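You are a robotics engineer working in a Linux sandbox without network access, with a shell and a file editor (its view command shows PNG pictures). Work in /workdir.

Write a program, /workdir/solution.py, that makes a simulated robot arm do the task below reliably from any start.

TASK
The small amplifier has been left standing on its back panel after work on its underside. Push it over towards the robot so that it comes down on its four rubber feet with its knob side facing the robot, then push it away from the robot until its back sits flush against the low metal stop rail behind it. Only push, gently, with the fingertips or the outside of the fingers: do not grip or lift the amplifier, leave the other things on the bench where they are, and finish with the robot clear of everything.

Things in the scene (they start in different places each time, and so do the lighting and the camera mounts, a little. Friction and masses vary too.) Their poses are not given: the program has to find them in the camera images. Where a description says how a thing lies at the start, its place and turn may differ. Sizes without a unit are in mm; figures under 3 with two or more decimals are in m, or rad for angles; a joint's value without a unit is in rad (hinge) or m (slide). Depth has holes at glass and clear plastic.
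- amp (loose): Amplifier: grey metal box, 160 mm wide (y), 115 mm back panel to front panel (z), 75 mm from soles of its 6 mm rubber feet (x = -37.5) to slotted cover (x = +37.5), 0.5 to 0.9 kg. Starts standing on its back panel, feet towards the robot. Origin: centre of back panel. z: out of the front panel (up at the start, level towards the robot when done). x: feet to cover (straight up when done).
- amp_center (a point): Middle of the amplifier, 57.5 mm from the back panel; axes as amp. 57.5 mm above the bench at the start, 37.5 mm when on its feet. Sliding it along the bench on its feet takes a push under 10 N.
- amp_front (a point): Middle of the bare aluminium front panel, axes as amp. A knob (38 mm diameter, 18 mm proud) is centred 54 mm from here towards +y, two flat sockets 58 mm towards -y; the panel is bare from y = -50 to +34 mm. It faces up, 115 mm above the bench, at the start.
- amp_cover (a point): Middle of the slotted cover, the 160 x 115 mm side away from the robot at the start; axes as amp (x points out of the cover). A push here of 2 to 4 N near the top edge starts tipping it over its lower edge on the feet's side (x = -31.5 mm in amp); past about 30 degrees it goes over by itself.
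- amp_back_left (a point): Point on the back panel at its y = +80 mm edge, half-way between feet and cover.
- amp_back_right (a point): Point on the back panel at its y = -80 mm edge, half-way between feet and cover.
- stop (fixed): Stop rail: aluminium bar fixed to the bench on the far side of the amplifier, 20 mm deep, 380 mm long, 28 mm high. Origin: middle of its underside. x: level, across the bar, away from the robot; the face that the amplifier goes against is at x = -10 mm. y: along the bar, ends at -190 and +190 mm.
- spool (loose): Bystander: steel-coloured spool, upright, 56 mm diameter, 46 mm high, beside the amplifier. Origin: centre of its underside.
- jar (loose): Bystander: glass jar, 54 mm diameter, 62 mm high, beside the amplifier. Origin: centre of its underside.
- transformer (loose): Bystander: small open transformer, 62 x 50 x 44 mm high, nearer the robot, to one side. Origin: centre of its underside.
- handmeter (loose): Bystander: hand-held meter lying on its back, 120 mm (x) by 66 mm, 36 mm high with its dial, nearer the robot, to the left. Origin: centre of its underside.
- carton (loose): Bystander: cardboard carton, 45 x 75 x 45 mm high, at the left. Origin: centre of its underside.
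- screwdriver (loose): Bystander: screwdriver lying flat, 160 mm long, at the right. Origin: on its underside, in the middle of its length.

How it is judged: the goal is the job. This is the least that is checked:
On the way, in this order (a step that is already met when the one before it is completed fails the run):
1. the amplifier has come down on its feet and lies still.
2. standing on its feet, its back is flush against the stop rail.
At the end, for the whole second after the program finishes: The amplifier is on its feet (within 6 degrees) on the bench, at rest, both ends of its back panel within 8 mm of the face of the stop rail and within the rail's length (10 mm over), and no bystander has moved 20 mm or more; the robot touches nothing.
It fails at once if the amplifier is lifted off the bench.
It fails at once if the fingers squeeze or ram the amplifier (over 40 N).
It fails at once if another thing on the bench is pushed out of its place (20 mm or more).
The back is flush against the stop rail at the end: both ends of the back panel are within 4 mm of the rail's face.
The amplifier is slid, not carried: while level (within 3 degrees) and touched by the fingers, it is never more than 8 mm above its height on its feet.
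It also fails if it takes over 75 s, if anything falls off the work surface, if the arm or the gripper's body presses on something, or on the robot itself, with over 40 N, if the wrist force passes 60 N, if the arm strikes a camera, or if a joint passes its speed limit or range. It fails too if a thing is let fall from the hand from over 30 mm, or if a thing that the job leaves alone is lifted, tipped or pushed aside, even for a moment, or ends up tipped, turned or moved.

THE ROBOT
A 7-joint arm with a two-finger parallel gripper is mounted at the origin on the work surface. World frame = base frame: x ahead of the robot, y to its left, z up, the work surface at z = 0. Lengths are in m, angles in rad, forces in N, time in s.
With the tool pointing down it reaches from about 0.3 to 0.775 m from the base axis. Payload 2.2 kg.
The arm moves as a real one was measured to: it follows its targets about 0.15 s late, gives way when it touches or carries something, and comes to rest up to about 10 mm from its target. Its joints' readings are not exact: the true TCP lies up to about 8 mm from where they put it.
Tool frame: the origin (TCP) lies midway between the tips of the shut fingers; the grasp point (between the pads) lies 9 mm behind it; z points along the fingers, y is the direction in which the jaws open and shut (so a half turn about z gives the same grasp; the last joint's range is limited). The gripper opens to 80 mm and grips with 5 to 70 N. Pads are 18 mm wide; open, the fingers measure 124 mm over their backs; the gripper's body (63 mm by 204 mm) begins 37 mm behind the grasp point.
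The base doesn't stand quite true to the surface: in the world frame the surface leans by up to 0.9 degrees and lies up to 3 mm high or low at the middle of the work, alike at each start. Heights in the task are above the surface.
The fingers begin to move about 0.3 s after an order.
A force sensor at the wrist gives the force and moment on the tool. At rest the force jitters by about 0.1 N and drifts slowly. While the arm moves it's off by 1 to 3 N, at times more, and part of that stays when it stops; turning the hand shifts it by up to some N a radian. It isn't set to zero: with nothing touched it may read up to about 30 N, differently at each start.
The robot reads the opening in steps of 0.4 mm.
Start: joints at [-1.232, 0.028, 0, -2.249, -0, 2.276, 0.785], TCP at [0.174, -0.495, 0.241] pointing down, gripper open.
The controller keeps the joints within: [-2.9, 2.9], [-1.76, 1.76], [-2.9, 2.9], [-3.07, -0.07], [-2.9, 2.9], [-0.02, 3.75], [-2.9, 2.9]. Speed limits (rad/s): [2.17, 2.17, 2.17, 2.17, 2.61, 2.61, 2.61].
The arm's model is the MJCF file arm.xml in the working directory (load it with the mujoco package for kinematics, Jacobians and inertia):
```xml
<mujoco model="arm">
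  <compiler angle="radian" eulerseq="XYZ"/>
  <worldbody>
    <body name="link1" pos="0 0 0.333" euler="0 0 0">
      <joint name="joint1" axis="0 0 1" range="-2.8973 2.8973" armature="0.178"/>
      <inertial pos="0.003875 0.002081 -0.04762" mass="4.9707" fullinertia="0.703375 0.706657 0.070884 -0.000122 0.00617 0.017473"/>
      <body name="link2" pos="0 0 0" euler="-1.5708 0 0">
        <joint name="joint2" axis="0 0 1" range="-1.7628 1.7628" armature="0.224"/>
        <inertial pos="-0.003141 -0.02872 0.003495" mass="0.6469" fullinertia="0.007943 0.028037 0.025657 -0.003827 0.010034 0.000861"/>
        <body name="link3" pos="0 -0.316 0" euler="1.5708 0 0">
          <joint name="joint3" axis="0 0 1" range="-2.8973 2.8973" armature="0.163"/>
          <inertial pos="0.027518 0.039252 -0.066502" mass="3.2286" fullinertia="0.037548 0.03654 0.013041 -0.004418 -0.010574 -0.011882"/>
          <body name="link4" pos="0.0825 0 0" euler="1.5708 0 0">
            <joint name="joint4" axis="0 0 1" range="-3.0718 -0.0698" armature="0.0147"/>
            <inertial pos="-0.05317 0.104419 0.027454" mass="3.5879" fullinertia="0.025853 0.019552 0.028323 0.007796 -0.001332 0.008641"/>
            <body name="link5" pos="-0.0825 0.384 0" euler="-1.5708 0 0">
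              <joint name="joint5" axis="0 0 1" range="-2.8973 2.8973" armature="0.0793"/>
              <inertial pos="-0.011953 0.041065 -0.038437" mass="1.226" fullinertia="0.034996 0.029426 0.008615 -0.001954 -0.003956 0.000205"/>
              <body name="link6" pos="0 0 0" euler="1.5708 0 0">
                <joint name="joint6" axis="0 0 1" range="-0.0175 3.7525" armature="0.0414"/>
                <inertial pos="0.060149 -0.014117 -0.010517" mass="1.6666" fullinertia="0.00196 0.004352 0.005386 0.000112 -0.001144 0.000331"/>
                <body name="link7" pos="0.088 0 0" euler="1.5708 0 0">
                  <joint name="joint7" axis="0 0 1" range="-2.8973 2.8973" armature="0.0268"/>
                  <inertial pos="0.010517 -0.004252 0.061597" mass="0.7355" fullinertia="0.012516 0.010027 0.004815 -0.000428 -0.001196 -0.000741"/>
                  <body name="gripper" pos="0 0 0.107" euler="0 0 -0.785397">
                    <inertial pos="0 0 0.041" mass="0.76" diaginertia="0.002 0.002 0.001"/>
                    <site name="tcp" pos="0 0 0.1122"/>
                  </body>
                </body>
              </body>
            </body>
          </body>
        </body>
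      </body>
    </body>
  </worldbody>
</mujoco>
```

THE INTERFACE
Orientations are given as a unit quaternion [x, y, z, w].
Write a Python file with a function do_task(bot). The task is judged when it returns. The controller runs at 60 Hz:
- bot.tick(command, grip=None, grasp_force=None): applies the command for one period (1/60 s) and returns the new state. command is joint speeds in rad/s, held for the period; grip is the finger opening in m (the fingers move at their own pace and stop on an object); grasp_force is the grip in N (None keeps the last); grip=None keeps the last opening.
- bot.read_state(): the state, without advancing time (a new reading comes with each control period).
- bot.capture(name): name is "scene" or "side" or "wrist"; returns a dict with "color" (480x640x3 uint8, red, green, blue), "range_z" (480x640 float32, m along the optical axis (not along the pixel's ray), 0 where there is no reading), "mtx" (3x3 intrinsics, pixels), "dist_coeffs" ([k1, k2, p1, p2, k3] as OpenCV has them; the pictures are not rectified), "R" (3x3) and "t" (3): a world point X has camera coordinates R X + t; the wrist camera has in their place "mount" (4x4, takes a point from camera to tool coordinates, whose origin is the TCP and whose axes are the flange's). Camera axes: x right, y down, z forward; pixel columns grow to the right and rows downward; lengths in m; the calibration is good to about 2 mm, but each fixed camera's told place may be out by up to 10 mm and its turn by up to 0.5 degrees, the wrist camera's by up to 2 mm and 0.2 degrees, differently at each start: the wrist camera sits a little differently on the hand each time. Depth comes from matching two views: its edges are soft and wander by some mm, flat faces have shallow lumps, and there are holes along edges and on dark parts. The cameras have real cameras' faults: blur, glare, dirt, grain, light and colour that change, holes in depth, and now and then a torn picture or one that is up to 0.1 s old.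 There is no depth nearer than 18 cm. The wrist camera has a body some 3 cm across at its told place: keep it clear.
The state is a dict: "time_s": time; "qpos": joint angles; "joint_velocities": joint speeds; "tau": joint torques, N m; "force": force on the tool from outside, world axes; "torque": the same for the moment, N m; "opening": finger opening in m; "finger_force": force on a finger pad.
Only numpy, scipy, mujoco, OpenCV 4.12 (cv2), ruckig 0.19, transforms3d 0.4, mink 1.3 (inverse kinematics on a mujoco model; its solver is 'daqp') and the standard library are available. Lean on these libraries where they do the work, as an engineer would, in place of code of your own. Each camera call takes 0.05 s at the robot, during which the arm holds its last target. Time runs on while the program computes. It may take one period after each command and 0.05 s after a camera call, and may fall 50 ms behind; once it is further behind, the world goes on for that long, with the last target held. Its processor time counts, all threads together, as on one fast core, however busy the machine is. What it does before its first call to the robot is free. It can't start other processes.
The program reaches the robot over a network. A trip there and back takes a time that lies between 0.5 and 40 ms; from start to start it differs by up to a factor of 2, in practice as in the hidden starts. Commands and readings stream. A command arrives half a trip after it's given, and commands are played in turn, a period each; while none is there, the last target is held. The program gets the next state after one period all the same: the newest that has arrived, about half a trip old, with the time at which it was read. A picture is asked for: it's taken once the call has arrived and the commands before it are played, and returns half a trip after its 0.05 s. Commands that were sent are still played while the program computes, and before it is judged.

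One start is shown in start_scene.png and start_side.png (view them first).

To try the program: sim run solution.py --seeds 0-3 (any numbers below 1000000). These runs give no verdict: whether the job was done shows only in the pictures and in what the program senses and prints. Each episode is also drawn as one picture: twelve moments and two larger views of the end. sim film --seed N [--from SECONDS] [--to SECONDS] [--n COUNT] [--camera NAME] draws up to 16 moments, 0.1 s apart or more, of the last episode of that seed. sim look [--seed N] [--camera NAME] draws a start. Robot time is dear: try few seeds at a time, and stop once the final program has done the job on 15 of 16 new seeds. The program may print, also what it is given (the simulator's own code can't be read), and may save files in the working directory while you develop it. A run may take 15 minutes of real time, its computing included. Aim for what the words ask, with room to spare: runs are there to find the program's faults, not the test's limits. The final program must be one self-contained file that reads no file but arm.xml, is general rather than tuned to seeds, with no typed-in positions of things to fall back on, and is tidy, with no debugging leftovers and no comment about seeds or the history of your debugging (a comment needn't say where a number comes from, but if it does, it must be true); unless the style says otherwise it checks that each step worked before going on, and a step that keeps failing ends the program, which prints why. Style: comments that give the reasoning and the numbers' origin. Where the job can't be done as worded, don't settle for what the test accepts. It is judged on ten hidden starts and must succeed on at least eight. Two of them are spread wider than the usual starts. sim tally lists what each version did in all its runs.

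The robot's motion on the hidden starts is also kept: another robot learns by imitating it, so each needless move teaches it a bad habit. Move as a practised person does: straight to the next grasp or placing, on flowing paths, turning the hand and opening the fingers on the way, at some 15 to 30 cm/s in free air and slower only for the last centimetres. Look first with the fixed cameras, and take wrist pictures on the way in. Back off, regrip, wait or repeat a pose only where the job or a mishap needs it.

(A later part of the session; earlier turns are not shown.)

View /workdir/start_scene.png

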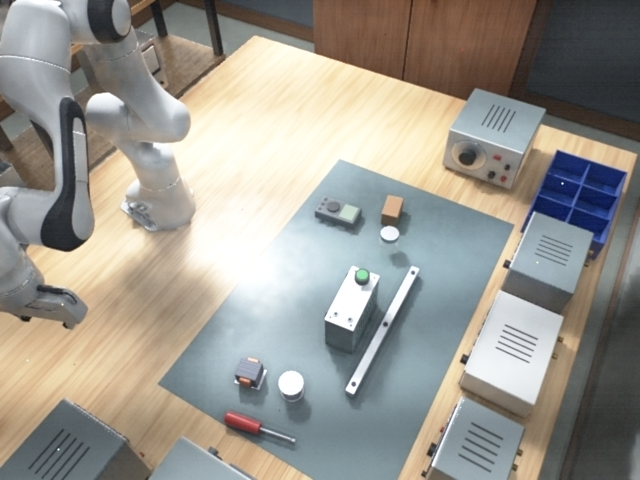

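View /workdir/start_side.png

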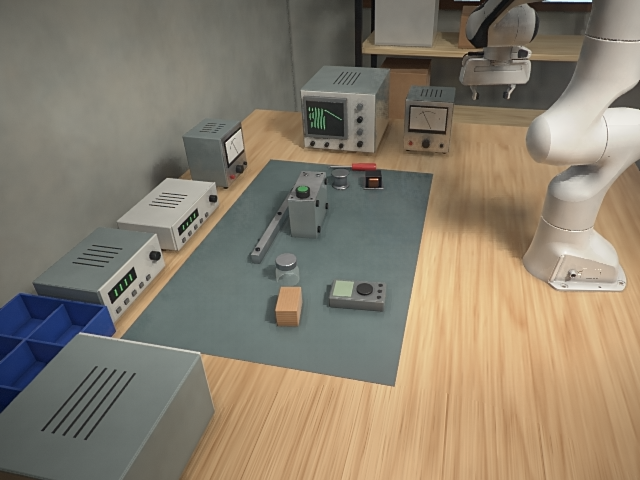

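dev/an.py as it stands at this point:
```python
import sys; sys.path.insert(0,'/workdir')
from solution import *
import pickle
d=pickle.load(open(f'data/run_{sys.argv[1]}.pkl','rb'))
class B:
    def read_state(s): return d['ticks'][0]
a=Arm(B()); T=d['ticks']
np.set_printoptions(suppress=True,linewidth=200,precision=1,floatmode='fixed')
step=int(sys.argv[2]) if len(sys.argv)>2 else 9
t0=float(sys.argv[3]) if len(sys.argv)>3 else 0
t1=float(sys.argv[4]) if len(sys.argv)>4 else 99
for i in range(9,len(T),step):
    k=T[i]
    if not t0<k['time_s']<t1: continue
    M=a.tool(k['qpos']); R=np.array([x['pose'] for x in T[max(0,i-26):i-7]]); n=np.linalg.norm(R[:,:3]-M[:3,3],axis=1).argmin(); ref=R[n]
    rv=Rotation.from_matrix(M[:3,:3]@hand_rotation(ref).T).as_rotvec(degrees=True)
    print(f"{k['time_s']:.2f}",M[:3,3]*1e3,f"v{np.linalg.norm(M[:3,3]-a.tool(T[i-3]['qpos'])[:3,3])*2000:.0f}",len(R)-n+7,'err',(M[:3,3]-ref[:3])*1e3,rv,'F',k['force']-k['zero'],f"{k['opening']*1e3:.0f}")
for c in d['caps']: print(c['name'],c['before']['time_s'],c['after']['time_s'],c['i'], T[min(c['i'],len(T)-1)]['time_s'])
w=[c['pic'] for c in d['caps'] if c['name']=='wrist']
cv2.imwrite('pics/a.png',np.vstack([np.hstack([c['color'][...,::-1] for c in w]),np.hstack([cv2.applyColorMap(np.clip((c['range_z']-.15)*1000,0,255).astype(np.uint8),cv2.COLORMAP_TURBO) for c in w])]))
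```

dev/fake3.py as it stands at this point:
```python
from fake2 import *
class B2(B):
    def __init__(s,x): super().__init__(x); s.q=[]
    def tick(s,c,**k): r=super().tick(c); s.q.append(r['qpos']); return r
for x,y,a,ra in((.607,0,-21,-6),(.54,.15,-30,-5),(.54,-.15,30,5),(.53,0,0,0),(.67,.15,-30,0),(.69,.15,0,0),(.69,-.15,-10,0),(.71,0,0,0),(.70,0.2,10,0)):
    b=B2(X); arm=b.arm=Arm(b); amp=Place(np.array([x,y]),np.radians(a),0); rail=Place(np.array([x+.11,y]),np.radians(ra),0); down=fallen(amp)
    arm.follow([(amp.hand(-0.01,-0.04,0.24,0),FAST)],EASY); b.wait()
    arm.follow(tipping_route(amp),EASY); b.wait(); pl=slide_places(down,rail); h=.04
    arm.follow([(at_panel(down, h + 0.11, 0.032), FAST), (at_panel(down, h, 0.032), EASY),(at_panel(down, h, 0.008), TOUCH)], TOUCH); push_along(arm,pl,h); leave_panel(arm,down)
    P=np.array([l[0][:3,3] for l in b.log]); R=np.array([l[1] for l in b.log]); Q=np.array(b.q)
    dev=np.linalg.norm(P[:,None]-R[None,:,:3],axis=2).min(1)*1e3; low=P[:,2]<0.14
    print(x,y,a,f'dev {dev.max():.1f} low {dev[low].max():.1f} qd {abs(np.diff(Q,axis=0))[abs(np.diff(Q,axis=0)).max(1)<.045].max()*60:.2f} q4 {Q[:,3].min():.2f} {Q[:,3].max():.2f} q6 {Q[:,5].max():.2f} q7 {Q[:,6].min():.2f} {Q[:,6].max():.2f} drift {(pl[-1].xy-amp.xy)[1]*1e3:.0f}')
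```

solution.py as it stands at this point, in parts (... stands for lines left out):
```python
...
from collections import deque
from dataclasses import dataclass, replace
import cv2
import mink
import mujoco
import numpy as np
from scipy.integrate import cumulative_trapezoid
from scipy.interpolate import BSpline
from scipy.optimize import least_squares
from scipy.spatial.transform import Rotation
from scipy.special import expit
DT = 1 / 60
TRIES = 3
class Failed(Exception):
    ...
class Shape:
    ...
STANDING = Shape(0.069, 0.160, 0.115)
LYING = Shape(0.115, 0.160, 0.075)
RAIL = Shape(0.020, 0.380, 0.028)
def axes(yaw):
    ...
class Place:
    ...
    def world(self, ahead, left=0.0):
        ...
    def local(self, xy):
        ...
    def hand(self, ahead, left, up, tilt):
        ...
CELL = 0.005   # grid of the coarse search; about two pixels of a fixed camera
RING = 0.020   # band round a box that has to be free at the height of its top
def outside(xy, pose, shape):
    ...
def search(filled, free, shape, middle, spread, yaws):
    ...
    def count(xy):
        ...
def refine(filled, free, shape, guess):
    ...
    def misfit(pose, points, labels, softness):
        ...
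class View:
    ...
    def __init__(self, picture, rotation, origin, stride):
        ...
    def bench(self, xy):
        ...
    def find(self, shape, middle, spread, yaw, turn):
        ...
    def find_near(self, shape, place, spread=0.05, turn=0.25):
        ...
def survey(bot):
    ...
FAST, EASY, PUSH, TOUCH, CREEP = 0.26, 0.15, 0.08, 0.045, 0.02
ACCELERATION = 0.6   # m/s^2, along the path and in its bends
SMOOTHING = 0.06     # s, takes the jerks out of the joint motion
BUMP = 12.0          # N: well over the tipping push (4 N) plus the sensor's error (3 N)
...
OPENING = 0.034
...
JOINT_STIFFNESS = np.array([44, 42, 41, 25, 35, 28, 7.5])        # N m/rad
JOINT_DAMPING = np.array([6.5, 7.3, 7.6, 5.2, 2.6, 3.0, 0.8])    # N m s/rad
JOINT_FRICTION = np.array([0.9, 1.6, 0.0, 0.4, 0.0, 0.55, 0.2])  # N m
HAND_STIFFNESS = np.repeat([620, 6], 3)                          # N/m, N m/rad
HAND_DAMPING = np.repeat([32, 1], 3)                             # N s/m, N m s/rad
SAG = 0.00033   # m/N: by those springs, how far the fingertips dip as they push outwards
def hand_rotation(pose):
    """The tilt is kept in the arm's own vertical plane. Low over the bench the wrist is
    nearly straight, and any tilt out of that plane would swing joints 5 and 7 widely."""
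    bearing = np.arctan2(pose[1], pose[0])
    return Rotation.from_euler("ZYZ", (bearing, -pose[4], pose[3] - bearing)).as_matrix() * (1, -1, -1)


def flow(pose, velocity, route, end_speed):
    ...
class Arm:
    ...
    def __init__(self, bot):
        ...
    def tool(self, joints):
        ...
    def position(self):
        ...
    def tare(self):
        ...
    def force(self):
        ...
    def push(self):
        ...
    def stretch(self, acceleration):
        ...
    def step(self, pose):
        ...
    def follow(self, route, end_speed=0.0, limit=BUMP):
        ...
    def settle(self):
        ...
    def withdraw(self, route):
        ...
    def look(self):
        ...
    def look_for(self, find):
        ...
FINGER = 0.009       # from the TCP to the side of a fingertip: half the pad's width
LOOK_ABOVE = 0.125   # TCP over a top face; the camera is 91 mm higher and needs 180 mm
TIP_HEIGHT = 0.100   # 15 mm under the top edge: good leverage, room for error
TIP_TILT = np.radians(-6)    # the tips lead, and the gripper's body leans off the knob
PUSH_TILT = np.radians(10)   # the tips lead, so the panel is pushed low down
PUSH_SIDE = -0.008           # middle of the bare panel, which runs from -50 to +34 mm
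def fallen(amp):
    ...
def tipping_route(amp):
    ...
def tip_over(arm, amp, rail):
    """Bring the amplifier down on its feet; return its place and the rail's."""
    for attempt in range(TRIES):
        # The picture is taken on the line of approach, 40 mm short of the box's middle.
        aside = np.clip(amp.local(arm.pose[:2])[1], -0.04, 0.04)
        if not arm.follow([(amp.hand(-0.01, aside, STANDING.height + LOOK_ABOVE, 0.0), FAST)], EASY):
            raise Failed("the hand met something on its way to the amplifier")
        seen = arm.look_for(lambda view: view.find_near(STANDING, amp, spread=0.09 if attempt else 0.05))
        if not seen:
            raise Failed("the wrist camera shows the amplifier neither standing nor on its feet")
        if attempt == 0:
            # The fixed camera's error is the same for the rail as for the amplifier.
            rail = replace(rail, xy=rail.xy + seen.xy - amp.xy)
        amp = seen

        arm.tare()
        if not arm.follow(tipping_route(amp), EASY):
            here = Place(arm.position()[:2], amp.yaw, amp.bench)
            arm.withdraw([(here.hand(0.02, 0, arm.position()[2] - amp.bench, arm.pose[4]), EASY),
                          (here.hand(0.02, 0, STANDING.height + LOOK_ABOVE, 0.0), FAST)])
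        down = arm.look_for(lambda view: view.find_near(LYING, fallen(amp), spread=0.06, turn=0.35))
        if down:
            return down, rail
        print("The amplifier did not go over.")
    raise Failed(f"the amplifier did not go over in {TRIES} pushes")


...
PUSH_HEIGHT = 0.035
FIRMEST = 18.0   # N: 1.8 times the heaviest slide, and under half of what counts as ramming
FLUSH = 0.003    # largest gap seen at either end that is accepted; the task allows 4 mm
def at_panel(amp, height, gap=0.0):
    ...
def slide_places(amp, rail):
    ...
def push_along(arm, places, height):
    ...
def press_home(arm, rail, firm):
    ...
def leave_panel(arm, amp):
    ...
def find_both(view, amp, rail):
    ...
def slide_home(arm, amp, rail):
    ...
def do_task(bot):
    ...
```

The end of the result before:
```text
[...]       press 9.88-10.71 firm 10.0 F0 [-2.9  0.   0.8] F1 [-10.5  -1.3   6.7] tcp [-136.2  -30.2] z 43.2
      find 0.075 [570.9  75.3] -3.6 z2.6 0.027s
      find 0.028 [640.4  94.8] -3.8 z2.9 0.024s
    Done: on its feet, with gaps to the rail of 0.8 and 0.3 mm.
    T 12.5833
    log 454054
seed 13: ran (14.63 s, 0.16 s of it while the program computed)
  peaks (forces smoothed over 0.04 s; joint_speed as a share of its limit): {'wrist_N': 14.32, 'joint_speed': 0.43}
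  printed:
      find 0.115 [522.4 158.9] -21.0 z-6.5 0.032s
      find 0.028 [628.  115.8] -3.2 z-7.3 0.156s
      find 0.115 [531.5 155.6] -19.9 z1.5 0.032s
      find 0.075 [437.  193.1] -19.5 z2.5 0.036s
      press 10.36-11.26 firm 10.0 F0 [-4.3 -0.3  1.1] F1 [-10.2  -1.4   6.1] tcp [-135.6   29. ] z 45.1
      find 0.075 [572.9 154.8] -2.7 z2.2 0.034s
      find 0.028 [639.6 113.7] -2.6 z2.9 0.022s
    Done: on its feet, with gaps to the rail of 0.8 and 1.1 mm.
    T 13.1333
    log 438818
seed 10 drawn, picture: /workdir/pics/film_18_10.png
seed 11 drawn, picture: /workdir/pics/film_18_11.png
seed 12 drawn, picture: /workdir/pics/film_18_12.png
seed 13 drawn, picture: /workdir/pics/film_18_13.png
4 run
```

```bash
cd /workdir; python dev/an.py 425558 5 7.0 11.8; cat > dev/c.py <<'E'
import sys; sys.path.insert(0,'/workdir')
from solution import *
import pickle
np.set_printoptions(suppress=True,linewidth=200,precision=3)
d=pickle.load(open(f'data/run_{sys.argv[1]}.pkl','rb')); T=d['ticks']
class B:
    def read_state(s): return T[0]
a=Arm(B()); t=np.array([k['time_s'] for k in T])
def av(x,key): i=np.searchsorted(t,x); return np.mean([k[key] for k in T[i-3:i+3]],0)
t0=float(sys.argv[2])
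for x in map(float,sys.argv[3:]):
    q=av(x,'qpos'); M=a.tool(q)
    F=av(x,'force')-av(t0,'force'); Tq=av(x,'torque')-av(t0,'torque')
    print(x,q,'cmd',av(x,'cmd')[[1,3,5]],'tool F',F@M[:3,:3],'T',Tq@M[:3,:3])
E
python dev/c.py 425558 11.65 9 9.8 10.2 10.4 10.6 10.8 11.0 11.1
```

View /workdir/pics/film_18_13.png

```text
7.04 [388.4 126.8 198.7] v14 10 err [-0.7 -3.0  0.8] [ 0.1 -0.6 -0.1] F [0.2 0.2 0.1] 34
7.12 [376.7 132.0 191.2] v19 10 err [ 0.8 -2.3  0.1] [ 0.0 -0.2 -0.0] F [-0.9  1.1  0.3] 34
7.21 [364.3 136.9 180.9] v20 10 err [ 0.4 -1.8  0.6] [-0.1  0.1 -0.0] F [-1.0  0.1 -0.4] 34
7.29 [354.0 140.4 168.3] v20 10 err [-1.5 -1.5  0.7] [-0.1  0.3 -0.0] F [-1.0 -0.1  0.4] 34
7.38 [347.2 142.8 152.1] v22 10 err [-2.0 -1.6  1.6] [-0.2  0.5 -0.0] F [-0.9  1.0 -1.3] 34
7.46 [343.5 144.1 133.0] v24 11 err [-2.5 -1.4 -1.7] [-0.2  0.5 -0.1] F [-1.1  0.0 -0.7] 34
7.54 [342.1 144.6 113.2] v24 10 err [-1.9 -1.7  1.2] [-0.2  0.6 -0.1] F [-1.1  0.3 -0.9] 34
7.62 [341.3 144.3  94.3] v22 10 err [-2.6 -2.0 -0.3] [-0.3  0.6 -0.1] F [-1.8  0.4 -0.9] 34
7.71 [342.2 144.7  77.9] v19 10 err [-2.8 -1.3 -1.0] [-0.2  0.6 -0.1] F [-0.9  0.4 -0.8] 34
7.79 [344.9 145.1  64.1] v16 10 err [-2.8  0.0 -1.1] [-0.2  0.6 -0.1] F [ 0.3  0.6 -0.5] 34
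7.88 [349.4 144.2  53.3] v14 10 err [-2.8  0.6 -1.5] [-0.2  0.6 -0.1] F [-1.2 -0.1 -0.6] 34
7.96 [355.3 142.0  46.2] v11 11 err [-1.6 -0.0 -3.3] [-0.2  0.6 -0.1] F [-0.0  1.2 -0.6] 34
8.04 [361.5 139.8  43.1] v8 11 err [-1.3 -0.4 -3.7] [-0.2  0.6 -0.1] F [ 0.7 -0.5 -0.7] 34
8.12 [367.1 138.3  43.0] v7 11 err [-0.0 -0.4 -3.3] [-0.1  0.4 -0.1] F [ 1.0 -0.2  0.0] 34
8.21 [371.8 137.4  43.9] v6 10 err [-0.1  0.2 -2.3] [-0.0  0.1 -0.1] F [ 1.0 -0.1  0.8] 34
8.29 [373.9 136.7  44.1] v2 12 err [-0.1  0.3 -2.0] [-0.0  0.1 -0.0] F [-2.5  1.8  2.9] 34
8.38 [373.9 136.6  44.0] v0 17 err [-0.1  0.2 -2.2] [-0.1  0.2  0.2] F [-6.2  2.3  5.7] 34
8.46 [374.1 136.4  43.8] v1 22 err [ 0.1 -0.1 -2.4] [-0.2  0.4  0.6] F [-7.8  2.8  6.1] 34
8.54 [376.8 134.3  44.1] v5 20 err [ 0.1 -0.7 -2.2] [-0.3  0.5  0.8] F [-3.5  0.7 -2.6] 34
8.62 [382.2 130.0  45.0] v9 17 err [-0.9 -1.2 -1.3] [-0.4  0.7  0.7] F [-3.6  1.1 -1.1] 34
8.71 [388.7 125.7  45.2] v9 15 err [-1.5 -1.5 -1.1] [-0.4  0.8  0.6] F [-3.6  1.2 -1.3] 34
8.79 [395.0 122.1  44.2] v9 15 err [-0.8 -2.1 -2.1] [-0.4  0.8  0.7] F [-2.9  0.5 -0.5] 34
8.88 [400.7 119.7  43.8] v7 15 err [-0.9 -1.4 -2.5] [-0.4  0.8  0.8] F [-3.9  0.8  2.8] 34
8.96 [405.9 117.4  43.9] v7 16 err [-0.4 -1.3 -2.4] [-0.4  0.8  0.9] F [-4.7  1.0 -0.2] 34
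9.04 [411.7 114.6  44.0] v8 16 err [-0.4 -1.1 -2.4] [-0.4  0.8  0.9] F [-4.3  0.8 -0.2] 34
9.12 [418.0 111.6  43.9] v8 16 err [ 0.1 -1.2 -2.4] [-0.4  0.8  1.0] F [-4.4  0.2  0.5] 34
9.21 [424.2 108.8  43.8] v8 15 err [-0.9 -0.6 -2.5] [-0.3  0.8  0.8] F [-3.0  0.2  1.3] 34
9.29 [430.2 106.1  43.9] v8 15 err [-0.8 -0.5 -2.5] [-0.3  0.8  0.8] F [-3.8  1.7  0.3] 34
9.38 [436.1 103.5  43.9] v8 15 err [-0.9 -0.5 -2.5] [-0.3  0.8  0.8] F [-4.4  1.9 -0.2] 34
9.46 [442.0 100.9  43.9] v8 16 err [ 0.2 -0.9 -2.5] [-0.3  0.8  1.0] F [-3.5  1.7  0.3] 34
9.54 [448.1  98.4  43.9] v8 16 err [ 0.2 -0.9 -2.4] [-0.3  0.8  0.9] F [-3.9  1.1 -0.6] 34
9.62 [454.2  95.9  43.9] v8 16 err [ 0.3 -0.9 -2.4] [-0.3  0.8  0.9] F [-4.3  1.4 -0.2] 34
9.71 [460.2  93.5  43.8] v8 16 err [ 0.3 -0.9 -2.5] [-0.3  0.9  0.9] F [-4.2  1.1 -0.0] 34
9.79 [466.3  91.2  43.9] v8 16 err [ 0.3 -0.8 -2.5] [-0.3  0.9  0.9] F [-4.1  0.7  0.4] 34
9.88 [472.5  89.0  43.9] v8 16 err [ 0.3 -0.7 -2.4] [-0.3  0.9  0.9] F [-4.3  0.9  1.0] 34
9.96 [478.8  87.3  43.9] v8 16 err [ 0.4 -0.2 -2.4] [-0.2  0.9  0.6] F [-4.1  1.0  0.8] 34
10.04 [485.2  86.0  43.9] v8 16 err [ 0.4  0.1 -2.4] [-0.2  1.0  0.4] F [-4.1  1.0  0.5] 34
10.12 [491.2  85.1  43.9] v7 16 err [-0.2  0.3 -2.4] [-0.2  0.9  0.3] F [-3.0  0.8  0.5] 34
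10.21 [495.1  84.8  43.8] v4 18 err [-0.3  0.5 -2.5] [-0.1  0.9  0.2] F [-3.6 -0.1  0.8] 34
10.29 [496.8  84.9  43.8] v2 22 err [ 0.1  0.7 -2.5] [-0.1  0.8  0.2] F [-4.2 -0.2  1.5] 34
10.38 [497.7  84.9  43.9] v1 26 err [-0.2  0.9 -2.5] [-0.1  0.8  0.2] F [-4.1  0.4 -0.4] 34
10.46 [498.9  84.8  43.9] v2 26 err [-2.2  1.2 -2.4] [-0.1  0.8  0.1] F [-3.6  0.5 -0.8] 34
10.54 [500.5  84.8  43.9] v2 26 err [-2.2  1.2 -2.4] [-0.1  0.8  0.1] F [-3.1  0.1 -1.2] 34
10.62 [502.3  84.7  43.9] v2 26 err [-2.0  1.3 -2.5] [-0.1  0.8  0.0] F [-3.8  0.0 -0.2] 34
10.71 [504.1  84.7  43.8] v2 26 err [-2.0  1.5 -2.5] [-0.1  0.7  0.0] F [-4.1  0.5 -0.1] 34
10.79 [505.7  84.6  43.8] v2 26 err [-2.0  1.6 -2.5] [-0.0  0.7 -0.0] F [-3.9  0.3 -0.9] 34
10.88 [506.4  84.6  43.7] v0 26 err [-3.0  1.7 -2.6] [-0.1  0.9 -0.1] F [-8.5  1.3  4.1] 34
10.96 [506.4  84.6  43.8] v0 26 err [-4.6  1.9 -2.6] [-0.1  1.0 -0.0] F [-10.1   0.6   5.7] 34
11.04 [506.5  84.6  43.8] v0 26 err [-6.2  2.1 -2.6] [-0.1  1.2 -0.0] F [-11.3   0.9   6.5] 34
11.12 [506.9  84.9  44.0] v1 26 err [-7.5  2.5 -2.4] [-0.1  1.4 -0.0] F [-9.4  2.9  0.4] 34
11.21 [507.0  85.1  44.0] v0 26 err [-9.0  2.8 -2.3] [-0.1  1.5 -0.0] F [-8.5  2.7 -0.4] 34
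11.29 [506.6  85.0  43.9] v0 8 err [-8.5  2.3 -1.7] [-0.1  1.5 -0.0] F [-2.7  2.2 -1.0] 34
11.38 [505.8  85.1  44.3] v1 8 err [-0.4  0.9 -0.2] [-0.1  0.9  0.0] F [1.4 0.2 0.8] 34
11.46 [500.8  85.0  44.2] v8 11 err [-0.6  0.1  0.1] [-0.0  0.3  0.0] F [1.4 0.4 0.2] 34
11.54 [491.9  85.5  42.9] v11 12 err [-0.7 -0.5 -0.9] [-0.0  0.2  0.0] F [ 0.0  0.0 -0.7] 34
11.62 [484.5  86.4  43.5] v8 12 err [-1.0 -0.3 -1.0] [-0.0  0.2  0.1] F [ 0.0  0.3 -0.2] 34
11.71 [481.1  87.3  49.1] v9 12 err [0.2 0.2 0.3] [ 0.0 -0.1  0.1] F [ 1.0 -0.0 -1.3] 34
11.79 [481.1  87.8  60.2] v14 11 err [ 3.7  0.4 -0.2] [ 0.1 -0.6  0.1] F [ 1.8 -0.5 -0.1] 34
scene 0.0 0.0667 0 0.2333
wrist 2.9167 2.9917 162 3.0083
wrist 6.6583 6.7417 382 6.7583
wrist 12.7917 12.875 745 12.7917
scene 12.875 12.95 745 12.7917
side 12.95 13.025 745 12.7917
9.0 [ 0.275  0.277  0.001 -2.719 -0.     3.155  1.291] cmd [ 0.108  0.198 -0.091] tool F [-4.237  0.083 -1.093] T [ 0.101 -0.837 -0.013]
9.8 [ 0.191  0.351  0.001 -2.56   0.     3.07   1.092] cmd [ 0.113  0.245 -0.136] tool F [-4.204 -0.459 -2.034] T [ 0.183 -0.873 -0.034]
10.2 [ 0.168  0.392  0.001 -2.476  0.     3.026  1.048] cmd [ 0.015  0.05  -0.02 ] tool F [-3.494  0.053 -2.812] T [ 0.029 -0.86  -0.052]
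10.4 [ 0.167  0.397  0.001 -2.466 -0.     3.023  1.048] cmd [ 0.033  0.064 -0.029] tool F [-4.042  0.019 -1.196] T [-0.061 -0.871 -0.042]
10.6 [ 0.166  0.403  0.001 -2.454  0.     3.018  1.048] cmd [ 0.03   0.063 -0.031] tool F [-3.849  0.086 -1.134] T [-0.028 -0.844 -0.061]
10.8 [ 0.164  0.409  0.001 -2.441  0.     3.012  1.048] cmd [ 0.031  0.065 -0.034] tool F [-5.027 -0.38  -1.959] T [ 0.084 -1.065 -0.071]
11.0 [ 0.164  0.41   0.001 -2.435  0.     3.001  1.048] cmd [-0.034  0.008 -0.034] tool F [-10.156   0.291  -9.102] T [ 0.099 -2.166 -0.154]
11.1 [ 0.164  0.41   0.002 -2.432  0.     2.994  1.048] cmd [-0.211 -0.369  0.351] tool F [-9.978 -1.695 -4.527] T [ 0.496 -2.116 -0.054]
```

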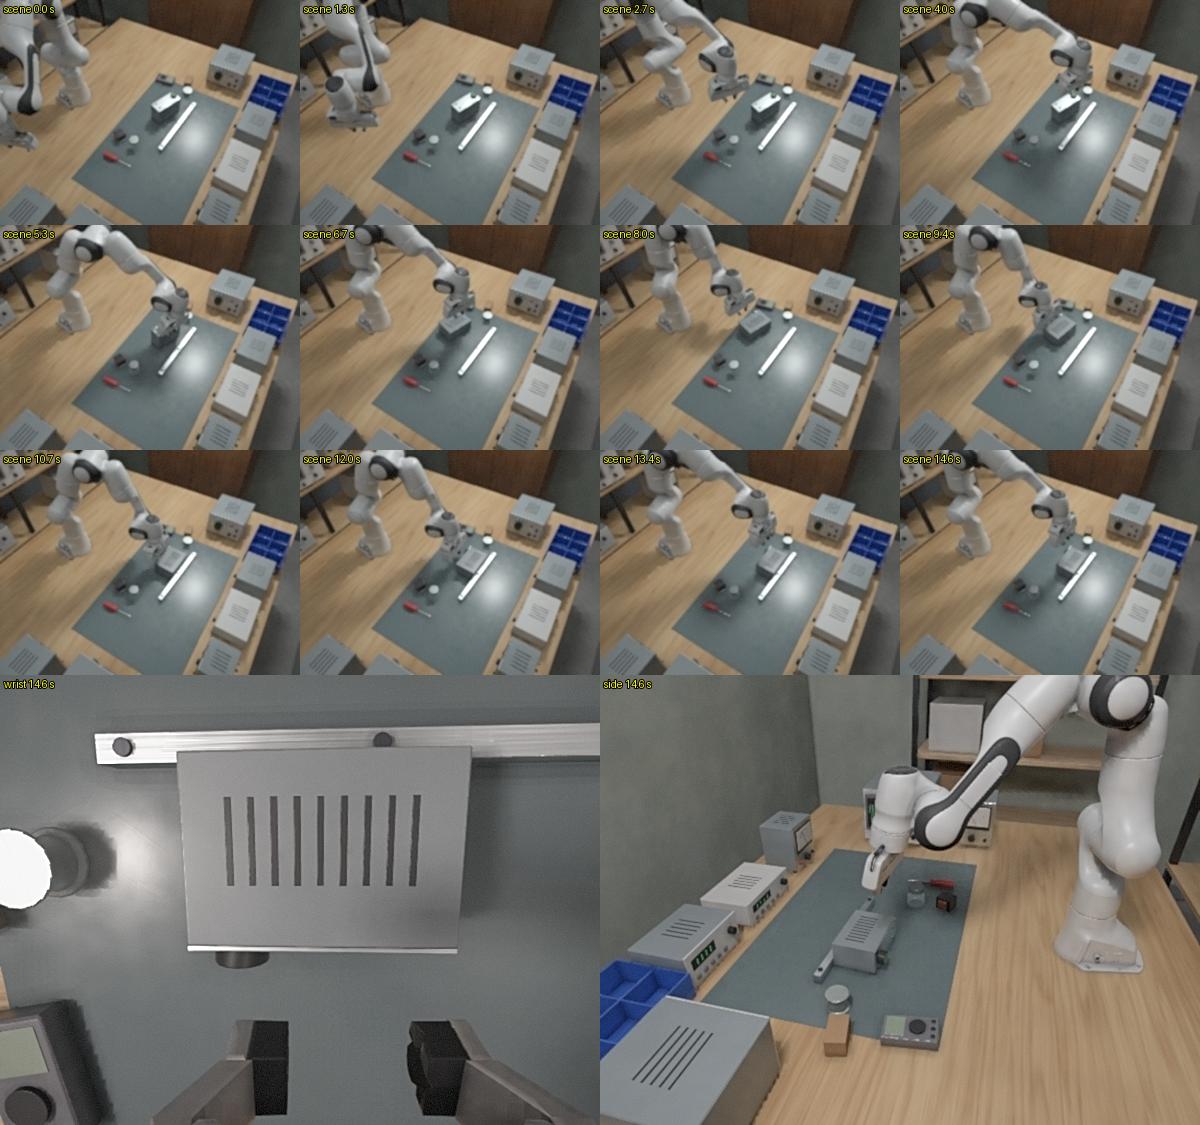

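```bash
cd /workdir; python - <<'E'
s=open('solution.py').read()
def rep(a,b):
    global s
    assert s.count(a)==1,a
    s=s.replace(a,b)
rep('''    return Rotation.from_euler("ZYZ", (bearing, -pose[4], pose[3] - bearing))''','''    # Tilting draws the wrist (0.219 m up the hand) in towards the base, and upright at
    # 0.316 m the elbow is almost fully folded: near the base the tilt has to give way.
    tilt = min(pose[4], (np.hypot(pose[0], pose[1]) - 0.316) / 0.219)
    return Rotation.from_euler("ZYZ", (bearing, -tilt, pose[3] - bearing))''')
rep('''        if not arm.follow([(amp.hand(-0.01, aside, STANDING.height + LOOK_ABOVE, 0.0), FAST)], EASY):
''','''        above = amp.hand(-0.01, aside, STANDING.height + LOOK_ABOVE, 0.0)
        if not arm.follow([(above, FAST)], EASY, limit=2 * BUMP):   # the long turn shifts the sensor
''')
rep('the wrist camera shows the amplifier neither standing nor on its feet','the wrist camera does not show the standing amplifier')
open('solution.py','w').write(s)
E
sed -i 's/for x,y,a,ra in(.*/for x,y,a,ra in((.53,0,0,0),(.50,0,0,0),(.48,0,0,0),(.49,.05,-25,0),(.49,.2,25,0),(.5,.25,-35,0),(.5,-.25,35,0)):/' dev/fake3.py; python dev/fake3.py; cat solution.py
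```

```text
0.53 0 0 dev 5.1 low 3.1 qd 1.06 q4 -3.00 -1.90 q6 3.31 q7 0.71 0.79 drift 0
0.5 0 0 dev 5.3 low 2.7 qd 1.04 q4 -2.99 -2.02 q6 3.30 q7 0.71 0.79 drift 0
0.48 0 0 dev 5.3 low 2.6 qd 1.06 q4 -2.99 -2.10 q6 3.30 q7 0.70 0.79 drift 0
0.49 0.05 -25 dev 4.4 low 2.8 qd 1.07 q4 -2.99 -2.09 q6 3.31 q7 0.79 1.60 drift -10
0.49 0.2 25 dev 5.2 low 2.7 qd 1.06 q4 -3.00 -1.91 q6 3.31 q7 0.66 1.23 drift 10
0.5 0.25 -35 dev 3.7 low 2.7 qd 0.74 q4 -2.80 -1.92 q6 3.07 q7 0.79 2.20 drift -15
0.5 -0.25 35 dev 2.9 low 2.9 qd 0.71 q4 -2.54 -1.91 q6 3.05 q7 -0.63 0.79 drift 15
"""Tip the amplifier onto its feet, then slide it back against the stop rail.

The fixed cameras find the amplifier and the rail. They and the arm's own readings
can be out by a centimetre or two together, so a wrist picture on the way in to each
push places the amplifier relative to the hand. Both pushes are made with two
fingertips side by side: one point of contact would let the box swivel, two steer it.

Lengths are in m, angles in rad. A hand pose is (x, y, z, yaw, tilt); a positive tilt
swings the fingertips away from the robot. A route is a list of (hand pose, top speed).
"""
from collections import deque
from dataclasses import dataclass, replace

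import cv2
import mink
import mujoco
import numpy as np
from scipy.integrate import cumulative_trapezoid
from scipy.interpolate import BSpline
from scipy.optimize import least_squares
from scipy.spatial.transform import Rotation
from scipy.special import expit

DT = 1 / 60
TRIES = 3


class Failed(Exception):
    """A step cannot be done; the message says why."""


@dataclass(frozen=True)
class Shape:
    """A box as it stands on the bench: depth away from the robot, width, height."""
    depth: float
    width: float
    height: float


# Sizes from the task. Standing, the body is 75 mm less the 6 mm feet deep.
STANDING = Shape(0.069, 0.160, 0.115)
LYING = Shape(0.115, 0.160, 0.075)
RAIL = Shape(0.020, 0.380, 0.028)


def axes(yaw):
    c, s = np.cos(yaw), np.sin(yaw)
    return np.array([[c, -s], [s, c]])


@dataclass(frozen=True)
class Place:
    """Where a box is: its middle, its turn, and the height of the bench under it."""
    xy: np.ndarray
    yaw: float
    bench: float

    def world(self, ahead, left=0.0):
        return self.xy + axes(self.yaw) @ (ahead, left)

    def local(self, xy):
        return (xy - self.xy) @ axes(self.yaw)

    def hand(self, ahead, left, up, tilt):
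        """A hand pose square to the box, given from its middle and the bench."""
        return np.r_[self.world(ahead, left), self.bench + up, self.yaw, tilt]


# ------------------------------------------------------------------ seeing
# Only depth is used: lighting and glare change the colours too much. Each thing is a
# flat rectangle of known size at a known height, so a fit has three unknowns, and it
# still holds when holes or the fingers hide a part.

CELL = 0.005   # grid of the coarse search; about two pixels of a fixed camera
RING = 0.020   # band round a box that has to be free at the height of its top


def outside(xy, pose, shape):
    """How far points lie outside a rectangle at pose (x, y, yaw); negative inside."""
    local = np.abs((xy - pose[:2]) @ axes(pose[2]))
    return np.maximum(local[..., 0] - shape.depth / 2, local[..., 1] - shape.width / 2)


def search(filled, free, shape, middle, spread, yaws):
    """Coarse pose: the rectangle that is best filled inside and free all round."""
    radius = int((np.hypot(shape.depth, shape.width) / 2 + RING) / CELL)
    steps = np.round(np.broadcast_to(spread, 2) / CELL).astype(int)
    size = 2 * (steps + radius) + 1

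    def count(xy):
        ij = np.round((xy - middle) / CELL).astype(int) + steps + radius
        ij = ij[(ij >= 0).all(axis=1) & (ij < size).all(axis=1)]
        return np.bincount(ij @ (size[1], 1), minlength=size.prod()).reshape(size)

    grid = np.sign(count(filled) - count(free)).astype(np.float32)
    cells = np.moveaxis(np.mgrid[-radius:radius + 1, -radius:radius + 1], 0, -1) * CELL
    found = []
    for yaw in yaws:
        distance = outside(cells, np.array([0, 0, yaw]), shape)
        inner, ring = distance <= 0, (distance > 0) & (distance < RING)
        template = (inner / inner.sum() - ring / ring.sum()).astype(np.float32)
        _, score, _, (j, i) = cv2.minMaxLoc(cv2.matchTemplate(grid, template, cv2.TM_CCORR))
        found.append((score, *(middle + ((i, j) - steps) * CELL), yaw))
    return np.array(max(found)[1:])


def refine(filled, free, shape, guess):
    """Settle the rectangle's edges between filled and free; None if it does not fit."""
    xy = np.vstack([filled, free])
    close = outside(xy, guess, shape) < 1.5 * RING
    xy, solid = xy[close], (np.arange(len(close)) < len(filled))[close]

    def misfit(pose, points, labels, softness):
        # The weak pull to the guess holds a direction in which no edge is in view.
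        return np.r_[expit(-outside(points, pose, shape) / softness) - labels, 20 * (pose - guess)[:2]]

    pose = guess
    for softness in (0.003, 0.0015):
        edge = np.abs(outside(xy, pose, shape)) < 5 * softness
        if edge.sum() < 50:
            return None
        pose = least_squares(misfit, pose, args=(xy[edge], solid[edge], softness),
                             x_scale=(1, 1, 10), method="lm", ftol=1e-4, max_nfev=40).x

    # A true match has a third or more of its top in view (counted in cm squares), hardly
    # a ray through it, and little else at its height round it. The few mm either side
    # of the edge are left out, as the depth is soft there.
    distance = outside(xy, pose, shape)
    inner, ring = solid[distance < -0.004], solid[(distance > 0.006) & (distance < RING)]
    seen = len(np.unique(np.floor(xy[solid & (distance < 0)] / 0.01) @ (1, 1000))) * 0.01 ** 2
    if seen < shape.depth * shape.width / 3 or inner.sum() <= 0.85 * len(inner) or ring.sum() >= 0.2 * len(ring):
        return None
    return pose


class View:
    """One depth picture as world points, with heights taken from the bench it shows."""

    def __init__(self, picture, rotation, origin, stride):
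        depth = picture["range_z"][::stride, ::stride]
        rows, cols = np.nonzero(depth > 0)
        self.origin, self.plane = origin, None
        if len(rows) < 1000:
            return
        pixels = np.c_[cols, rows].astype(np.float32)[:, None] * stride
        rays = cv2.undistortPoints(pixels, picture["mtx"], picture["dist_coeffs"])[:, 0]
        self.points = origin + (np.c_[rays, np.ones(len(rays))] * depth[rows, cols, None]) @ rotation.T

        # The bench: a plane through the low points in front of the robot, trimmed ever
        # tighter. 40 mm covers the bench's lean and the camera's error together.
        low = self.points[::5]
        low = low[(low[:, 0] > 0.2) & (np.hypot(low[:, 0], low[:, 1]) < 0.85) & (np.abs(low[:, 2]) < 0.04)]
        if len(low) < 100:
            return
        design = np.c_[low[:, :2], np.ones(len(low))]
        self.plane = np.array([0, 0, np.median(low[:, 2])])
        for band in (0.015, 0.008, 0.005, 0.004):
            near = np.abs(design @ self.plane - low[:, 2]) < band
            self.plane = np.linalg.lstsq(design[near], low[near, 2], rcond=None)[0]

    def bench(self, xy):
        return xy @ self.plane[:2] + self.plane[2]

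    def find(self, shape, middle, spread, yaw, turn):
        """The box within `spread` of `middle` and `turn` of `yaw`, or None."""
        if self.plane is None:
            return None
        # Filled: points at the height of the top (the knob is 18 mm above it).
        # Free: where the rays that end lower passed through the top's 10 mm layer.
        heights = self.points[:, 2] - self.bench(self.points[:, :2])
        floor = shape.height - 0.010
        filled = self.points[(heights > floor) & (heights < shape.height + 0.020), :2]
        lower = heights <= floor
        eye = self.origin[2] - self.bench(self.origin[:2])
        slopes = (self.points[lower, :2] - self.origin[:2]) / (eye - heights[lower, None])
        free = self.origin[:2] + np.vstack([slopes[::2] * (eye - floor), slopes[1::2] * (eye - shape.height)])

        step = 2 * CELL / shape.width   # turns the box's ends by one cell
        count = int(np.ceil(turn / step))
        guess = search(filled, free, shape, middle, spread, yaw + step * np.arange(-count, count + 1))
        pose = refine(filled, free, shape, guess)
        return None if pose is None else Place(pose[:2], pose[2], self.bench(pose[:2]))

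    def find_near(self, shape, place, spread=0.05, turn=0.25):
        return self.find(shape, place.xy, spread, place.yaw, turn)


def survey(bot):
    """Find the standing amplifier and the rail; the scene camera sees the rail best."""
    for name in ("scene", "side") * TRIES:
        picture = bot.capture(name)
        view = View(picture, picture["R"].T, -picture["R"].T @ picture["t"], stride=2)
        # All that the arm reaches in front of it (0.3 to 0.775 m), feet towards the robot.
        amp = view.find(STANDING, np.array([0.54, 0.0]), (0.24, 0.45), 0.0, np.radians(50))
        # The rail is on the far side: search the 0.24 m beyond the amplifier's middle.
        rail = amp and view.find(RAIL, amp.xy + (0.12, 0.0), (0.12, 0.18), 0.0, np.radians(30))
        if rail:
            # The bench is nearer to z = 0 (some mm) than a fixed camera can tell (over 10).
            return replace(amp, bench=0.0), rail
    raise Failed("the fixed cameras show no standing amplifier with a rail behind it")


# ------------------------------------------------------------------ moving

# Speeds in m/s: free air; closing in; pushing; first touch; meeting the rail.
FAST, EASY, PUSH, TOUCH, CREEP = 0.26, 0.15, 0.08, 0.045, 0.02
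ACCELERATION = 0.6   # m/s^2, along the path and in its bends
SMOOTHING = 0.06     # s, takes the jerks out of the joint motion
BUMP = 12.0          # N: well over the tipping push (4 N) plus the sensor's error (3 N)

# 34 mm puts the fingertips (14 mm thick in the wrist pictures) 62 mm over their backs:
# as wide a base as fits the 84 mm of bare front panel with 11 mm to spare each side.
OPENING = 0.034

# The arm acts like springs and dampers from its target to each joint and to the hand,
# with dry friction. Fitted to a logged run, but for joints 3 and 5, which stay still:
# they have rough figures and need no allowance for friction.
JOINT_STIFFNESS = np.array([44, 42, 41, 25, 35, 28, 7.5])        # N m/rad
JOINT_DAMPING = np.array([6.5, 7.3, 7.6, 5.2, 2.6, 3.0, 0.8])    # N m s/rad
JOINT_FRICTION = np.array([0.9, 1.6, 0.0, 0.4, 0.0, 0.55, 0.2])  # N m
HAND_STIFFNESS = np.repeat([620, 6], 3)                          # N/m, N m/rad
HAND_DAMPING = np.repeat([32, 1], 3)                             # N s/m, N m s/rad
SAG = 0.00033   # m/N: by those springs, how far the fingertips dip as they push outwards


def hand_rotation(pose):
    """The tilt is kept in the arm's own vertical plane. Low over the bench the wrist is
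    nearly straight, and any tilt out of that plane would swing joints 5 and 7 widely."""
    bearing = np.arctan2(pose[1], pose[0])
    # Tilting draws the wrist (0.219 m up the hand) in towards the base, and upright at
    # 0.316 m the elbow is almost fully folded: near the base the tilt has to give way.
    tilt = min(pose[4], (np.hypot(pose[0], pose[1]) - 0.316) / 0.219)
    return Rotation.from_euler("ZYZ", (bearing, -tilt, pose[3] - bearing)).as_matrix() * (1, -1, -1)


def flow(pose, velocity, route, end_speed):
    """Yield a hand pose per period along the route, carrying on from the present motion.

    The route's poses are the control points of a quadratic spline, which rounds the
    corners off and ends on the last pose.
    """
    speed = np.linalg.norm(velocity)
    start = np.r_[pose, max(speed, route[0][1])]
    onward = start + np.r_[0.18 * velocity, 0, 0, 0]   # the new route grows out of the old
    points = np.array([start, onward] + [np.r_[p, limit] for p, limit in route])
    spans = len(points) - 2
    curve = BSpline(np.r_[0, 0, 0:spans + 1, spans, spans], points, 2)(np.linspace(0, spans, 40 * spans))

    # Path length, with a radian counted as 0.1 m so that turns take their time too.
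    s = np.r_[0, np.cumsum(np.linalg.norm(np.diff(curve, axis=0) * (1, 1, 1, 0.1, 0.1, 0), axis=1) + 1e-9)]
    bend = np.linalg.norm(np.gradient(np.gradient(curve[:, :3], s, axis=0), s, axis=0), axis=1)
    # The squared top speed everywhere, lowered so as to brake in time for what follows.
    cap = np.minimum(curve[:, 5] ** 2, ACCELERATION / (bend + 1e-6))
    cap[-1] = end_speed ** 2
    cap = np.minimum.accumulate((cap + 2 * ACCELERATION * s)[::-1])[::-1] - 2 * ACCELERATION * s

    at = 0.0
    while at < s[-1]:
        speed = min(speed + ACCELERATION * DT, np.sqrt(max(np.interp(at, s, cap), 0.01 ** 2)))
        at += speed * DT
        if end_speed and at > s[-1]:
            return   # a short last step would lose the speed that the next route takes over
        yield np.array([np.interp(at, s, column) for column in curve.T[:5]])


class Arm:
    """Turns hand poses into joint commands, and reads the wrist's force and camera."""

    def __init__(self, bot):
        self.bot = bot
        model = mujoco.MjModel.from_xml_path("arm.xml")
        model.jnt_range[3, 1] = -0.6   # the elbow is straight at -0.47, and must not flip
        self.planned, self.measured = mink.Configuration(model), mink.Configuration(model)
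        self.hand_task = mink.FrameTask("tcp", "site", position_cost=1.0, orientation_cost=0.2, lm_damping=0.1)
        self.plane_task = mink.PostureTask(model, cost=[0, 0, 0.05, 0, 0.05, 0, 0])
        self.plane_task.set_target(np.zeros(7))
        self.limits = [mink.ConfigurationLimit(model, min_distance_from_limits=0.06),
                       mink.VelocityLimit(model, {f"joint{i}": 1.4 for i in range(1, 8)})]

        self.state = bot.read_state()
        self.planned.update(self.state["qpos"])
        self.smooth, self.sent = self.planned.q, self.planned.q
        self.speeds, self.lead = np.zeros(7), np.zeros(7)
        tool = self.tool(self.state["qpos"])
        self.pose = np.r_[tool[:3, 3], np.arctan2(tool[1, 0], tool[0, 0]), 0.0]
        self.velocity = np.zeros(3)
        self.forces = deque([self.state["force"]], maxlen=6)
        self.tare()

    def tool(self, joints):
        self.measured.update(joints)
        return self.measured.get_transform_frame_to_world("tcp", "site").as_matrix()

    def position(self):
        return self.tool(self.state["qpos"])[:3, 3]

    def tare(self):
        self.zero = np.mean(self.forces, axis=0)

    def force(self):
        return np.mean(self.forces, axis=0) - self.zero

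    def push(self):
        """The force with which the hand pushes straight ahead."""
        return -self.force()[:2] @ axes(self.pose[3])[:, 0]

    def stretch(self, acceleration):
        """How far the arm's springs must be stretched to drive the planned motion.

        Leading the target by this keeps the hand on its path. Contact forces are left
        out on purpose, so that the arm stays soft against whatever it meets.
        """
        model, data = self.planned.model, self.planned.data
        jacobian = self.planned.get_frame_jacobian("tcp", "site")
        torque = np.zeros(7)
        mujoco.mj_makeM(model, data)
        mujoco.mj_mulM(model, data, torque, acceleration)
        torque += (np.diag(JOINT_DAMPING) + jacobian.T * HAND_DAMPING @ jacobian) @ self.speeds
        torque += JOINT_FRICTION * np.tanh(self.speeds / 0.03)
        return np.linalg.solve(np.diag(JOINT_STIFFNESS) + jacobian.T * HAND_STIFFNESS @ jacobian, torque)

    def step(self, pose):
        """Command one period's motion to the pose."""
        # Left to dip, the fingertips would bear down on the box and add to its friction.
        position = pose[:3] + (0, 0, SAG * max(self.push(), 0))
        self.hand_task.set_target(
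            mink.SE3.from_rotation_and_translation(mink.SO3.from_matrix(hand_rotation(pose)), position))
        self.planned.integrate_inplace(mink.solve_ik(
            self.planned, [self.hand_task, self.plane_task], DT, "daqp", 1e-6, limits=self.limits), DT)

        acceleration = (self.planned.q - self.smooth) / SMOOTHING ** 2 - 2 * self.speeds / SMOOTHING
        self.speeds += acceleration * DT
        self.smooth += self.speeds * DT
        self.lead += (self.stretch(acceleration) - self.lead) * DT / SMOOTHING
        command = np.clip((self.smooth + self.lead - self.sent) / DT, -1.8, 1.8)   # limit: 2.17 rad/s
        self.sent += command * DT

        self.state = self.bot.tick(command, grip=OPENING)
        self.forces.append(self.state["force"])
        self.velocity, self.pose = (pose - self.pose)[:3] / DT, pose

    def follow(self, route, end_speed=0.0, limit=BUMP):
        """Move along the route; False if a force over `limit` cut it short."""
        for pose in flow(self.pose, self.velocity, route, end_speed):
            self.step(pose)
            if np.linalg.norm(self.force()) > limit:
                return False
        return True

    def settle(self):
        """Brake, and let the arm catch up: it runs about 0.25 s behind the hand poses."""
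        for _ in range(round(0.35 / DT)):
            self.step(self.pose + np.r_[0.7 * self.velocity * DT, 0, 0])

    def withdraw(self, route):
        """Leave a contact. The force is not watched: it starts high and can only fall."""
        self.velocity = np.zeros(3)
        self.follow(route, limit=np.inf)
        self.settle()
        self.tare()

    def look(self):
        """A wrist picture; in motion, it is taken about half-way through the call."""
        before = self.state["qpos"]
        picture = self.bot.capture("wrist")
        self.state = self.bot.read_state()
        camera = self.tool((before + self.state["qpos"]) / 2) @ picture["mount"]
        return View(picture, camera[:3, :3], camera[:3, 3], stride=4)

    def look_for(self, find):
        """What `find` makes of a wrist picture. Only a bad picture stops the hand."""
        for _ in range(TRIES):
            found = find(self.look())
            if found:
                return found
            self.settle()
        return None


# ------------------------------------------------------------------ tipping

FINGER = 0.009       # from the TCP to the side of a fingertip: half the pad's width
LOOK_ABOVE = 0.125   # TCP over a top face; the camera is 91 mm higher and needs 180 mm
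TIP_HEIGHT = 0.100   # 15 mm under the top edge: good leverage, room for error
TIP_TILT = np.radians(-6)    # the tips lead, and the gripper's body leans off the knob
PUSH_TILT = np.radians(10)   # the tips lead, so the panel is pushed low down
PUSH_SIDE = -0.008           # middle of the bare panel, which runs from -50 to +34 mm


def fallen(amp):
    """Where the standing amplifier lands after turning about its lower near edge."""
    return replace(amp, xy=amp.world(-(STANDING.depth + LYING.depth) / 2))


def tipping_route(amp):
    """Down behind the cover, then round the arc that the touched spot itself follows.

    On a level path the fingertips would drag down the cover and tend to slide the box.
    It goes over by itself at about 30 degrees; the arc runs on to 40 to be sure.
    """
    behind = STANDING.depth / 2 + FINGER
    # The tilt costs reach, so it is given up towards the arm's limit of 0.775 m.
    tilt = np.interp(np.linalg.norm(amp.world(behind + 0.028)), (0.72, 0.775), (TIP_TILT, 0.0))
    route = [(amp.hand(behind + 0.028, 0, STANDING.height + LOOK_ABOVE, tilt), FAST),
             (amp.hand(behind + 0.028, 0, TIP_HEIGHT, tilt), EASY),
             (amp.hand(behind + 0.010, 0, TIP_HEIGHT, tilt), TOUCH)]
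    for angle in np.radians([0, 10, 20, 30, 40]):
        ahead, up = axes(angle) @ (STANDING.depth, TIP_HEIGHT)
        route.append((amp.hand(behind - STANDING.depth + ahead, 0, up, tilt), PUSH if angle else TOUCH))
    # On over the falling box to its front. The route ends level, with the cover in view,
    # so a late picture errs only along the push and not in height or to the side.
    down, height = fallen(amp), LYING.height + LOOK_ABOVE
    return route + [(down.hand(0.0, PUSH_SIDE, height, PUSH_TILT / 2), FAST),
                    (down.hand(-0.040, PUSH_SIDE, height, PUSH_TILT), FAST)]


def tip_over(arm, amp, rail):
    """Bring the amplifier down on its feet; return its place and the rail's."""
    for attempt in range(TRIES):
        # The picture is taken on the line of approach, 40 mm short of the box's middle.
        aside = np.clip(amp.local(arm.pose[:2])[1], -0.04, 0.04)
        above = amp.hand(-0.01, aside, STANDING.height + LOOK_ABOVE, 0.0)
        if not arm.follow([(above, FAST)], EASY, limit=2 * BUMP):   # the long turn shifts the sensor
            raise Failed("the hand met something on its way to the amplifier")
        seen = arm.look_for(lambda view: view.find_near(STANDING, amp, spread=0.09 if attempt else 0.05))
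        if not seen:
            raise Failed("the wrist camera does not show the standing amplifier")
        if attempt == 0:
            # The fixed camera's error is the same for the rail as for the amplifier.
            rail = replace(rail, xy=rail.xy + seen.xy - amp.xy)
        amp = seen

        arm.tare()
        if not arm.follow(tipping_route(amp), EASY):
            here = Place(arm.position()[:2], amp.yaw, amp.bench)
            arm.withdraw([(here.hand(0.02, 0, arm.position()[2] - amp.bench, arm.pose[4]), EASY),
                          (here.hand(0.02, 0, STANDING.height + LOOK_ABOVE, 0.0), FAST)])
        down = arm.look_for(lambda view: view.find_near(LYING, fallen(amp), spread=0.06, turn=0.35))
        if down:
            return down, rail
        print("The amplifier did not go over.")
    raise Failed(f"the amplifier did not go over in {TRIES} pushes")


# ------------------------------------------------------------------ sliding

# The gripper's body starts 46 mm behind the TCP, 48 mm above it at the panel when tilted:
# this is as low as the fingertips can push with the body 8 mm clear of the cover.
PUSH_HEIGHT = 0.035
FIRMEST = 18.0   # N: 1.8 times the heaviest slide, and under half of what counts as ramming
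FLUSH = 0.003    # largest gap seen at either end that is accepted; the task allows 4 mm


def at_panel(amp, height, gap=0.0):
    """The hand pose with both fingertips `gap` from the bare part of the front panel."""
    return amp.hand(-LYING.depth / 2 - FINGER - gap, PUSH_SIDE, height, PUSH_TILT)


def slide_places(amp, rail):
    """The amplifier's way to 5 mm short of the rail, turning square to it as it goes."""
    start = rail.local(amp.xy)
    travel = max(-(RAIL.depth + LYING.depth) / 2 - 0.005 - start[0], 0.001)
    share = np.linspace(0, 1, 9)
    # Square with an eighth of the way left, so that no corner meets the rail first.
    yaws = (amp.yaw - rail.yaw) * np.clip(1 - share / 0.875, 0, 1)
    # The box turns about its back, so its middle goes where it heads and also skids
    # outwards by half its depth per radian. That keeps the line of the push between the
    # fingertips; and if a corner is on the rail already, it is the swing about that corner.
    aside = (start[1] + cumulative_trapezoid(np.tan(yaws), travel * share, initial=0)
             + LYING.depth / 2 * (yaws[0] - yaws))
    room = (RAIL.width - LYING.width) / 2 - 0.020   # end 20 mm inside the rail's length
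    aside += (np.clip(aside[-1], -room, room) - aside[-1]) * share
    return [Place(rail.world(start[0] + travel * part, left), rail.yaw + yaw, amp.bench)
            for part, left, yaw in zip(share, aside, yaws)]


def push_along(arm, places, height):
    """Slide the amplifier through the places; return the force that it took."""
    route = [(at_panel(place, height), PUSH if k else TOUCH) for k, place in enumerate(places)]
    pushes = [0.0]
    for pose in flow(arm.pose, arm.velocity, route, CREEP):
        arm.step(pose)
        pushes.append(arm.push())
        if pushes[-1] > FIRMEST:
            break   # the rail has come early
    return np.median(pushes)


def press_home(arm, rail, firm):
    """Creep on until the amplifier stands still under a push of `firm` newtons."""
    forward, left = axes(rail.yaw).T
    track = deque(maxlen=round(0.2 / DT))
    # 80 mm covers a swing about one corner and the arm's give of 1.2 mm a newton.
    for _ in range(round(0.080 / CREEP / DT)):
        track.append(arm.position()[:2] @ forward)
        if arm.push() > firm + 4 or (arm.push() > firm and np.ptp(track) < 0.0005):
            return
        # Yield to a sideways force beyond the sensor's error, at 3 mm/s a newton, or
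        # friction could wedge the box askew between the fingertips and the rail.
        side = arm.force()[:2] @ left
        give = 0.003 * (side - np.clip(side, -3, 3))
        arm.step(arm.pose + np.r_[(CREEP * forward + give * left) * DT, 0, 0, 0])


def leave_panel(arm, amp):
    """Back off, rise to where the camera sees box and rail; return the box's likely place.

    The arm is sprung against the panel: rising before it is clear would drag the box up.
    """
    here = Place(arm.position()[:2], arm.pose[3], amp.bench)
    height = arm.position()[2] - amp.bench
    arm.withdraw([(here.hand(-0.005, 0, height, PUSH_TILT), EASY),
                  (here.hand(-0.030, 0, height, PUSH_TILT), EASY),
                  (here.hand(-0.030, 0, height + 0.06, PUSH_TILT), FAST),
                  (here.hand(0.025, 0, LYING.height + LOOK_ABOVE, PUSH_TILT), FAST)])
    return replace(here, xy=here.world(FINGER + LYING.depth / 2, -PUSH_SIDE))


def find_both(view, amp, rail):
    """Amplifier and rail from one picture, so that the camera's errors cancel in the gap."""
    found = view.find_near(LYING, amp), view.find_near(RAIL, rail, spread=0.03, turn=0.05)
    return found if all(found) else None


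def slide_home(arm, amp, rail):
    """Push the amplifier flush against the rail; return the gaps seen at its two ends."""
    for attempt in range(TRIES):
        places = slide_places(amp, rail)
        # Turned out of the arm's plane the hand rolls a little: keep its low end clear too.
        roll = max(abs(hand_rotation(at_panel(place, 0.0))[2, 1]) for place in places)
        height = PUSH_HEIGHT + roll * LYING.width / 2
        # Come down 32 mm from the panel, which is 14 mm clear of the knob.
        if arm.follow([(at_panel(amp, height + 0.11, 0.032), FAST), (at_panel(amp, height, 0.032), EASY),
                       (at_panel(amp, height, 0.008), TOUCH)], TOUCH):
            arm.tare()
            sliding = push_along(arm, places, height)
            # Swinging the box about a corner takes up to 1.8 times the sliding force (the
            # feet's distance from the corner over the fingers' lever); 3 N is sensor error.
            press_home(arm, rail, FIRMEST if attempt else np.clip(1.8 * sliding + 3, 10, FIRMEST))
            amp = leave_panel(arm, amp)
        else:
            leave_panel(arm, amp)   # a bump on the way down: the box is where it was

        found = arm.look_for(lambda view: find_both(view, amp, rail))
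        if not found:
            raise Failed("after the push the wrist camera does not show the amplifier on its feet by the rail")
        amp, rail = found
        ends = np.array([rail.local(amp.world(LYING.depth / 2, side * LYING.width / 2)) for side in (1, -1)])
        gaps = -RAIL.depth / 2 - ends[:, 0]
        if gaps.max() < FLUSH:
            if np.abs(ends[:, 1]).max() > RAIL.width / 2 + 0.010:
                raise Failed("the amplifier is against the rail but sticks out past its end")
            return gaps
        print(f"Not flush yet: gaps of {gaps[0] * 1e3:.1f} and {gaps[1] * 1e3:.1f} mm.")
    raise Failed(f"the amplifier is not flush against the rail after {TRIES} pushes")


def do_task(bot):
    arm = Arm(bot)
    try:
        amp, rail = survey(bot)
        amp, rail = tip_over(arm, amp, rail)
        gaps = slide_home(arm, amp, rail)
        print(f"Done: on its feet, with gaps to the rail of {gaps[0] * 1e3:.1f} and {gaps[1] * 1e3:.1f} mm.")
    except Failed as why:
        arm.settle()
        print(f"Stopped: {why}.")
```

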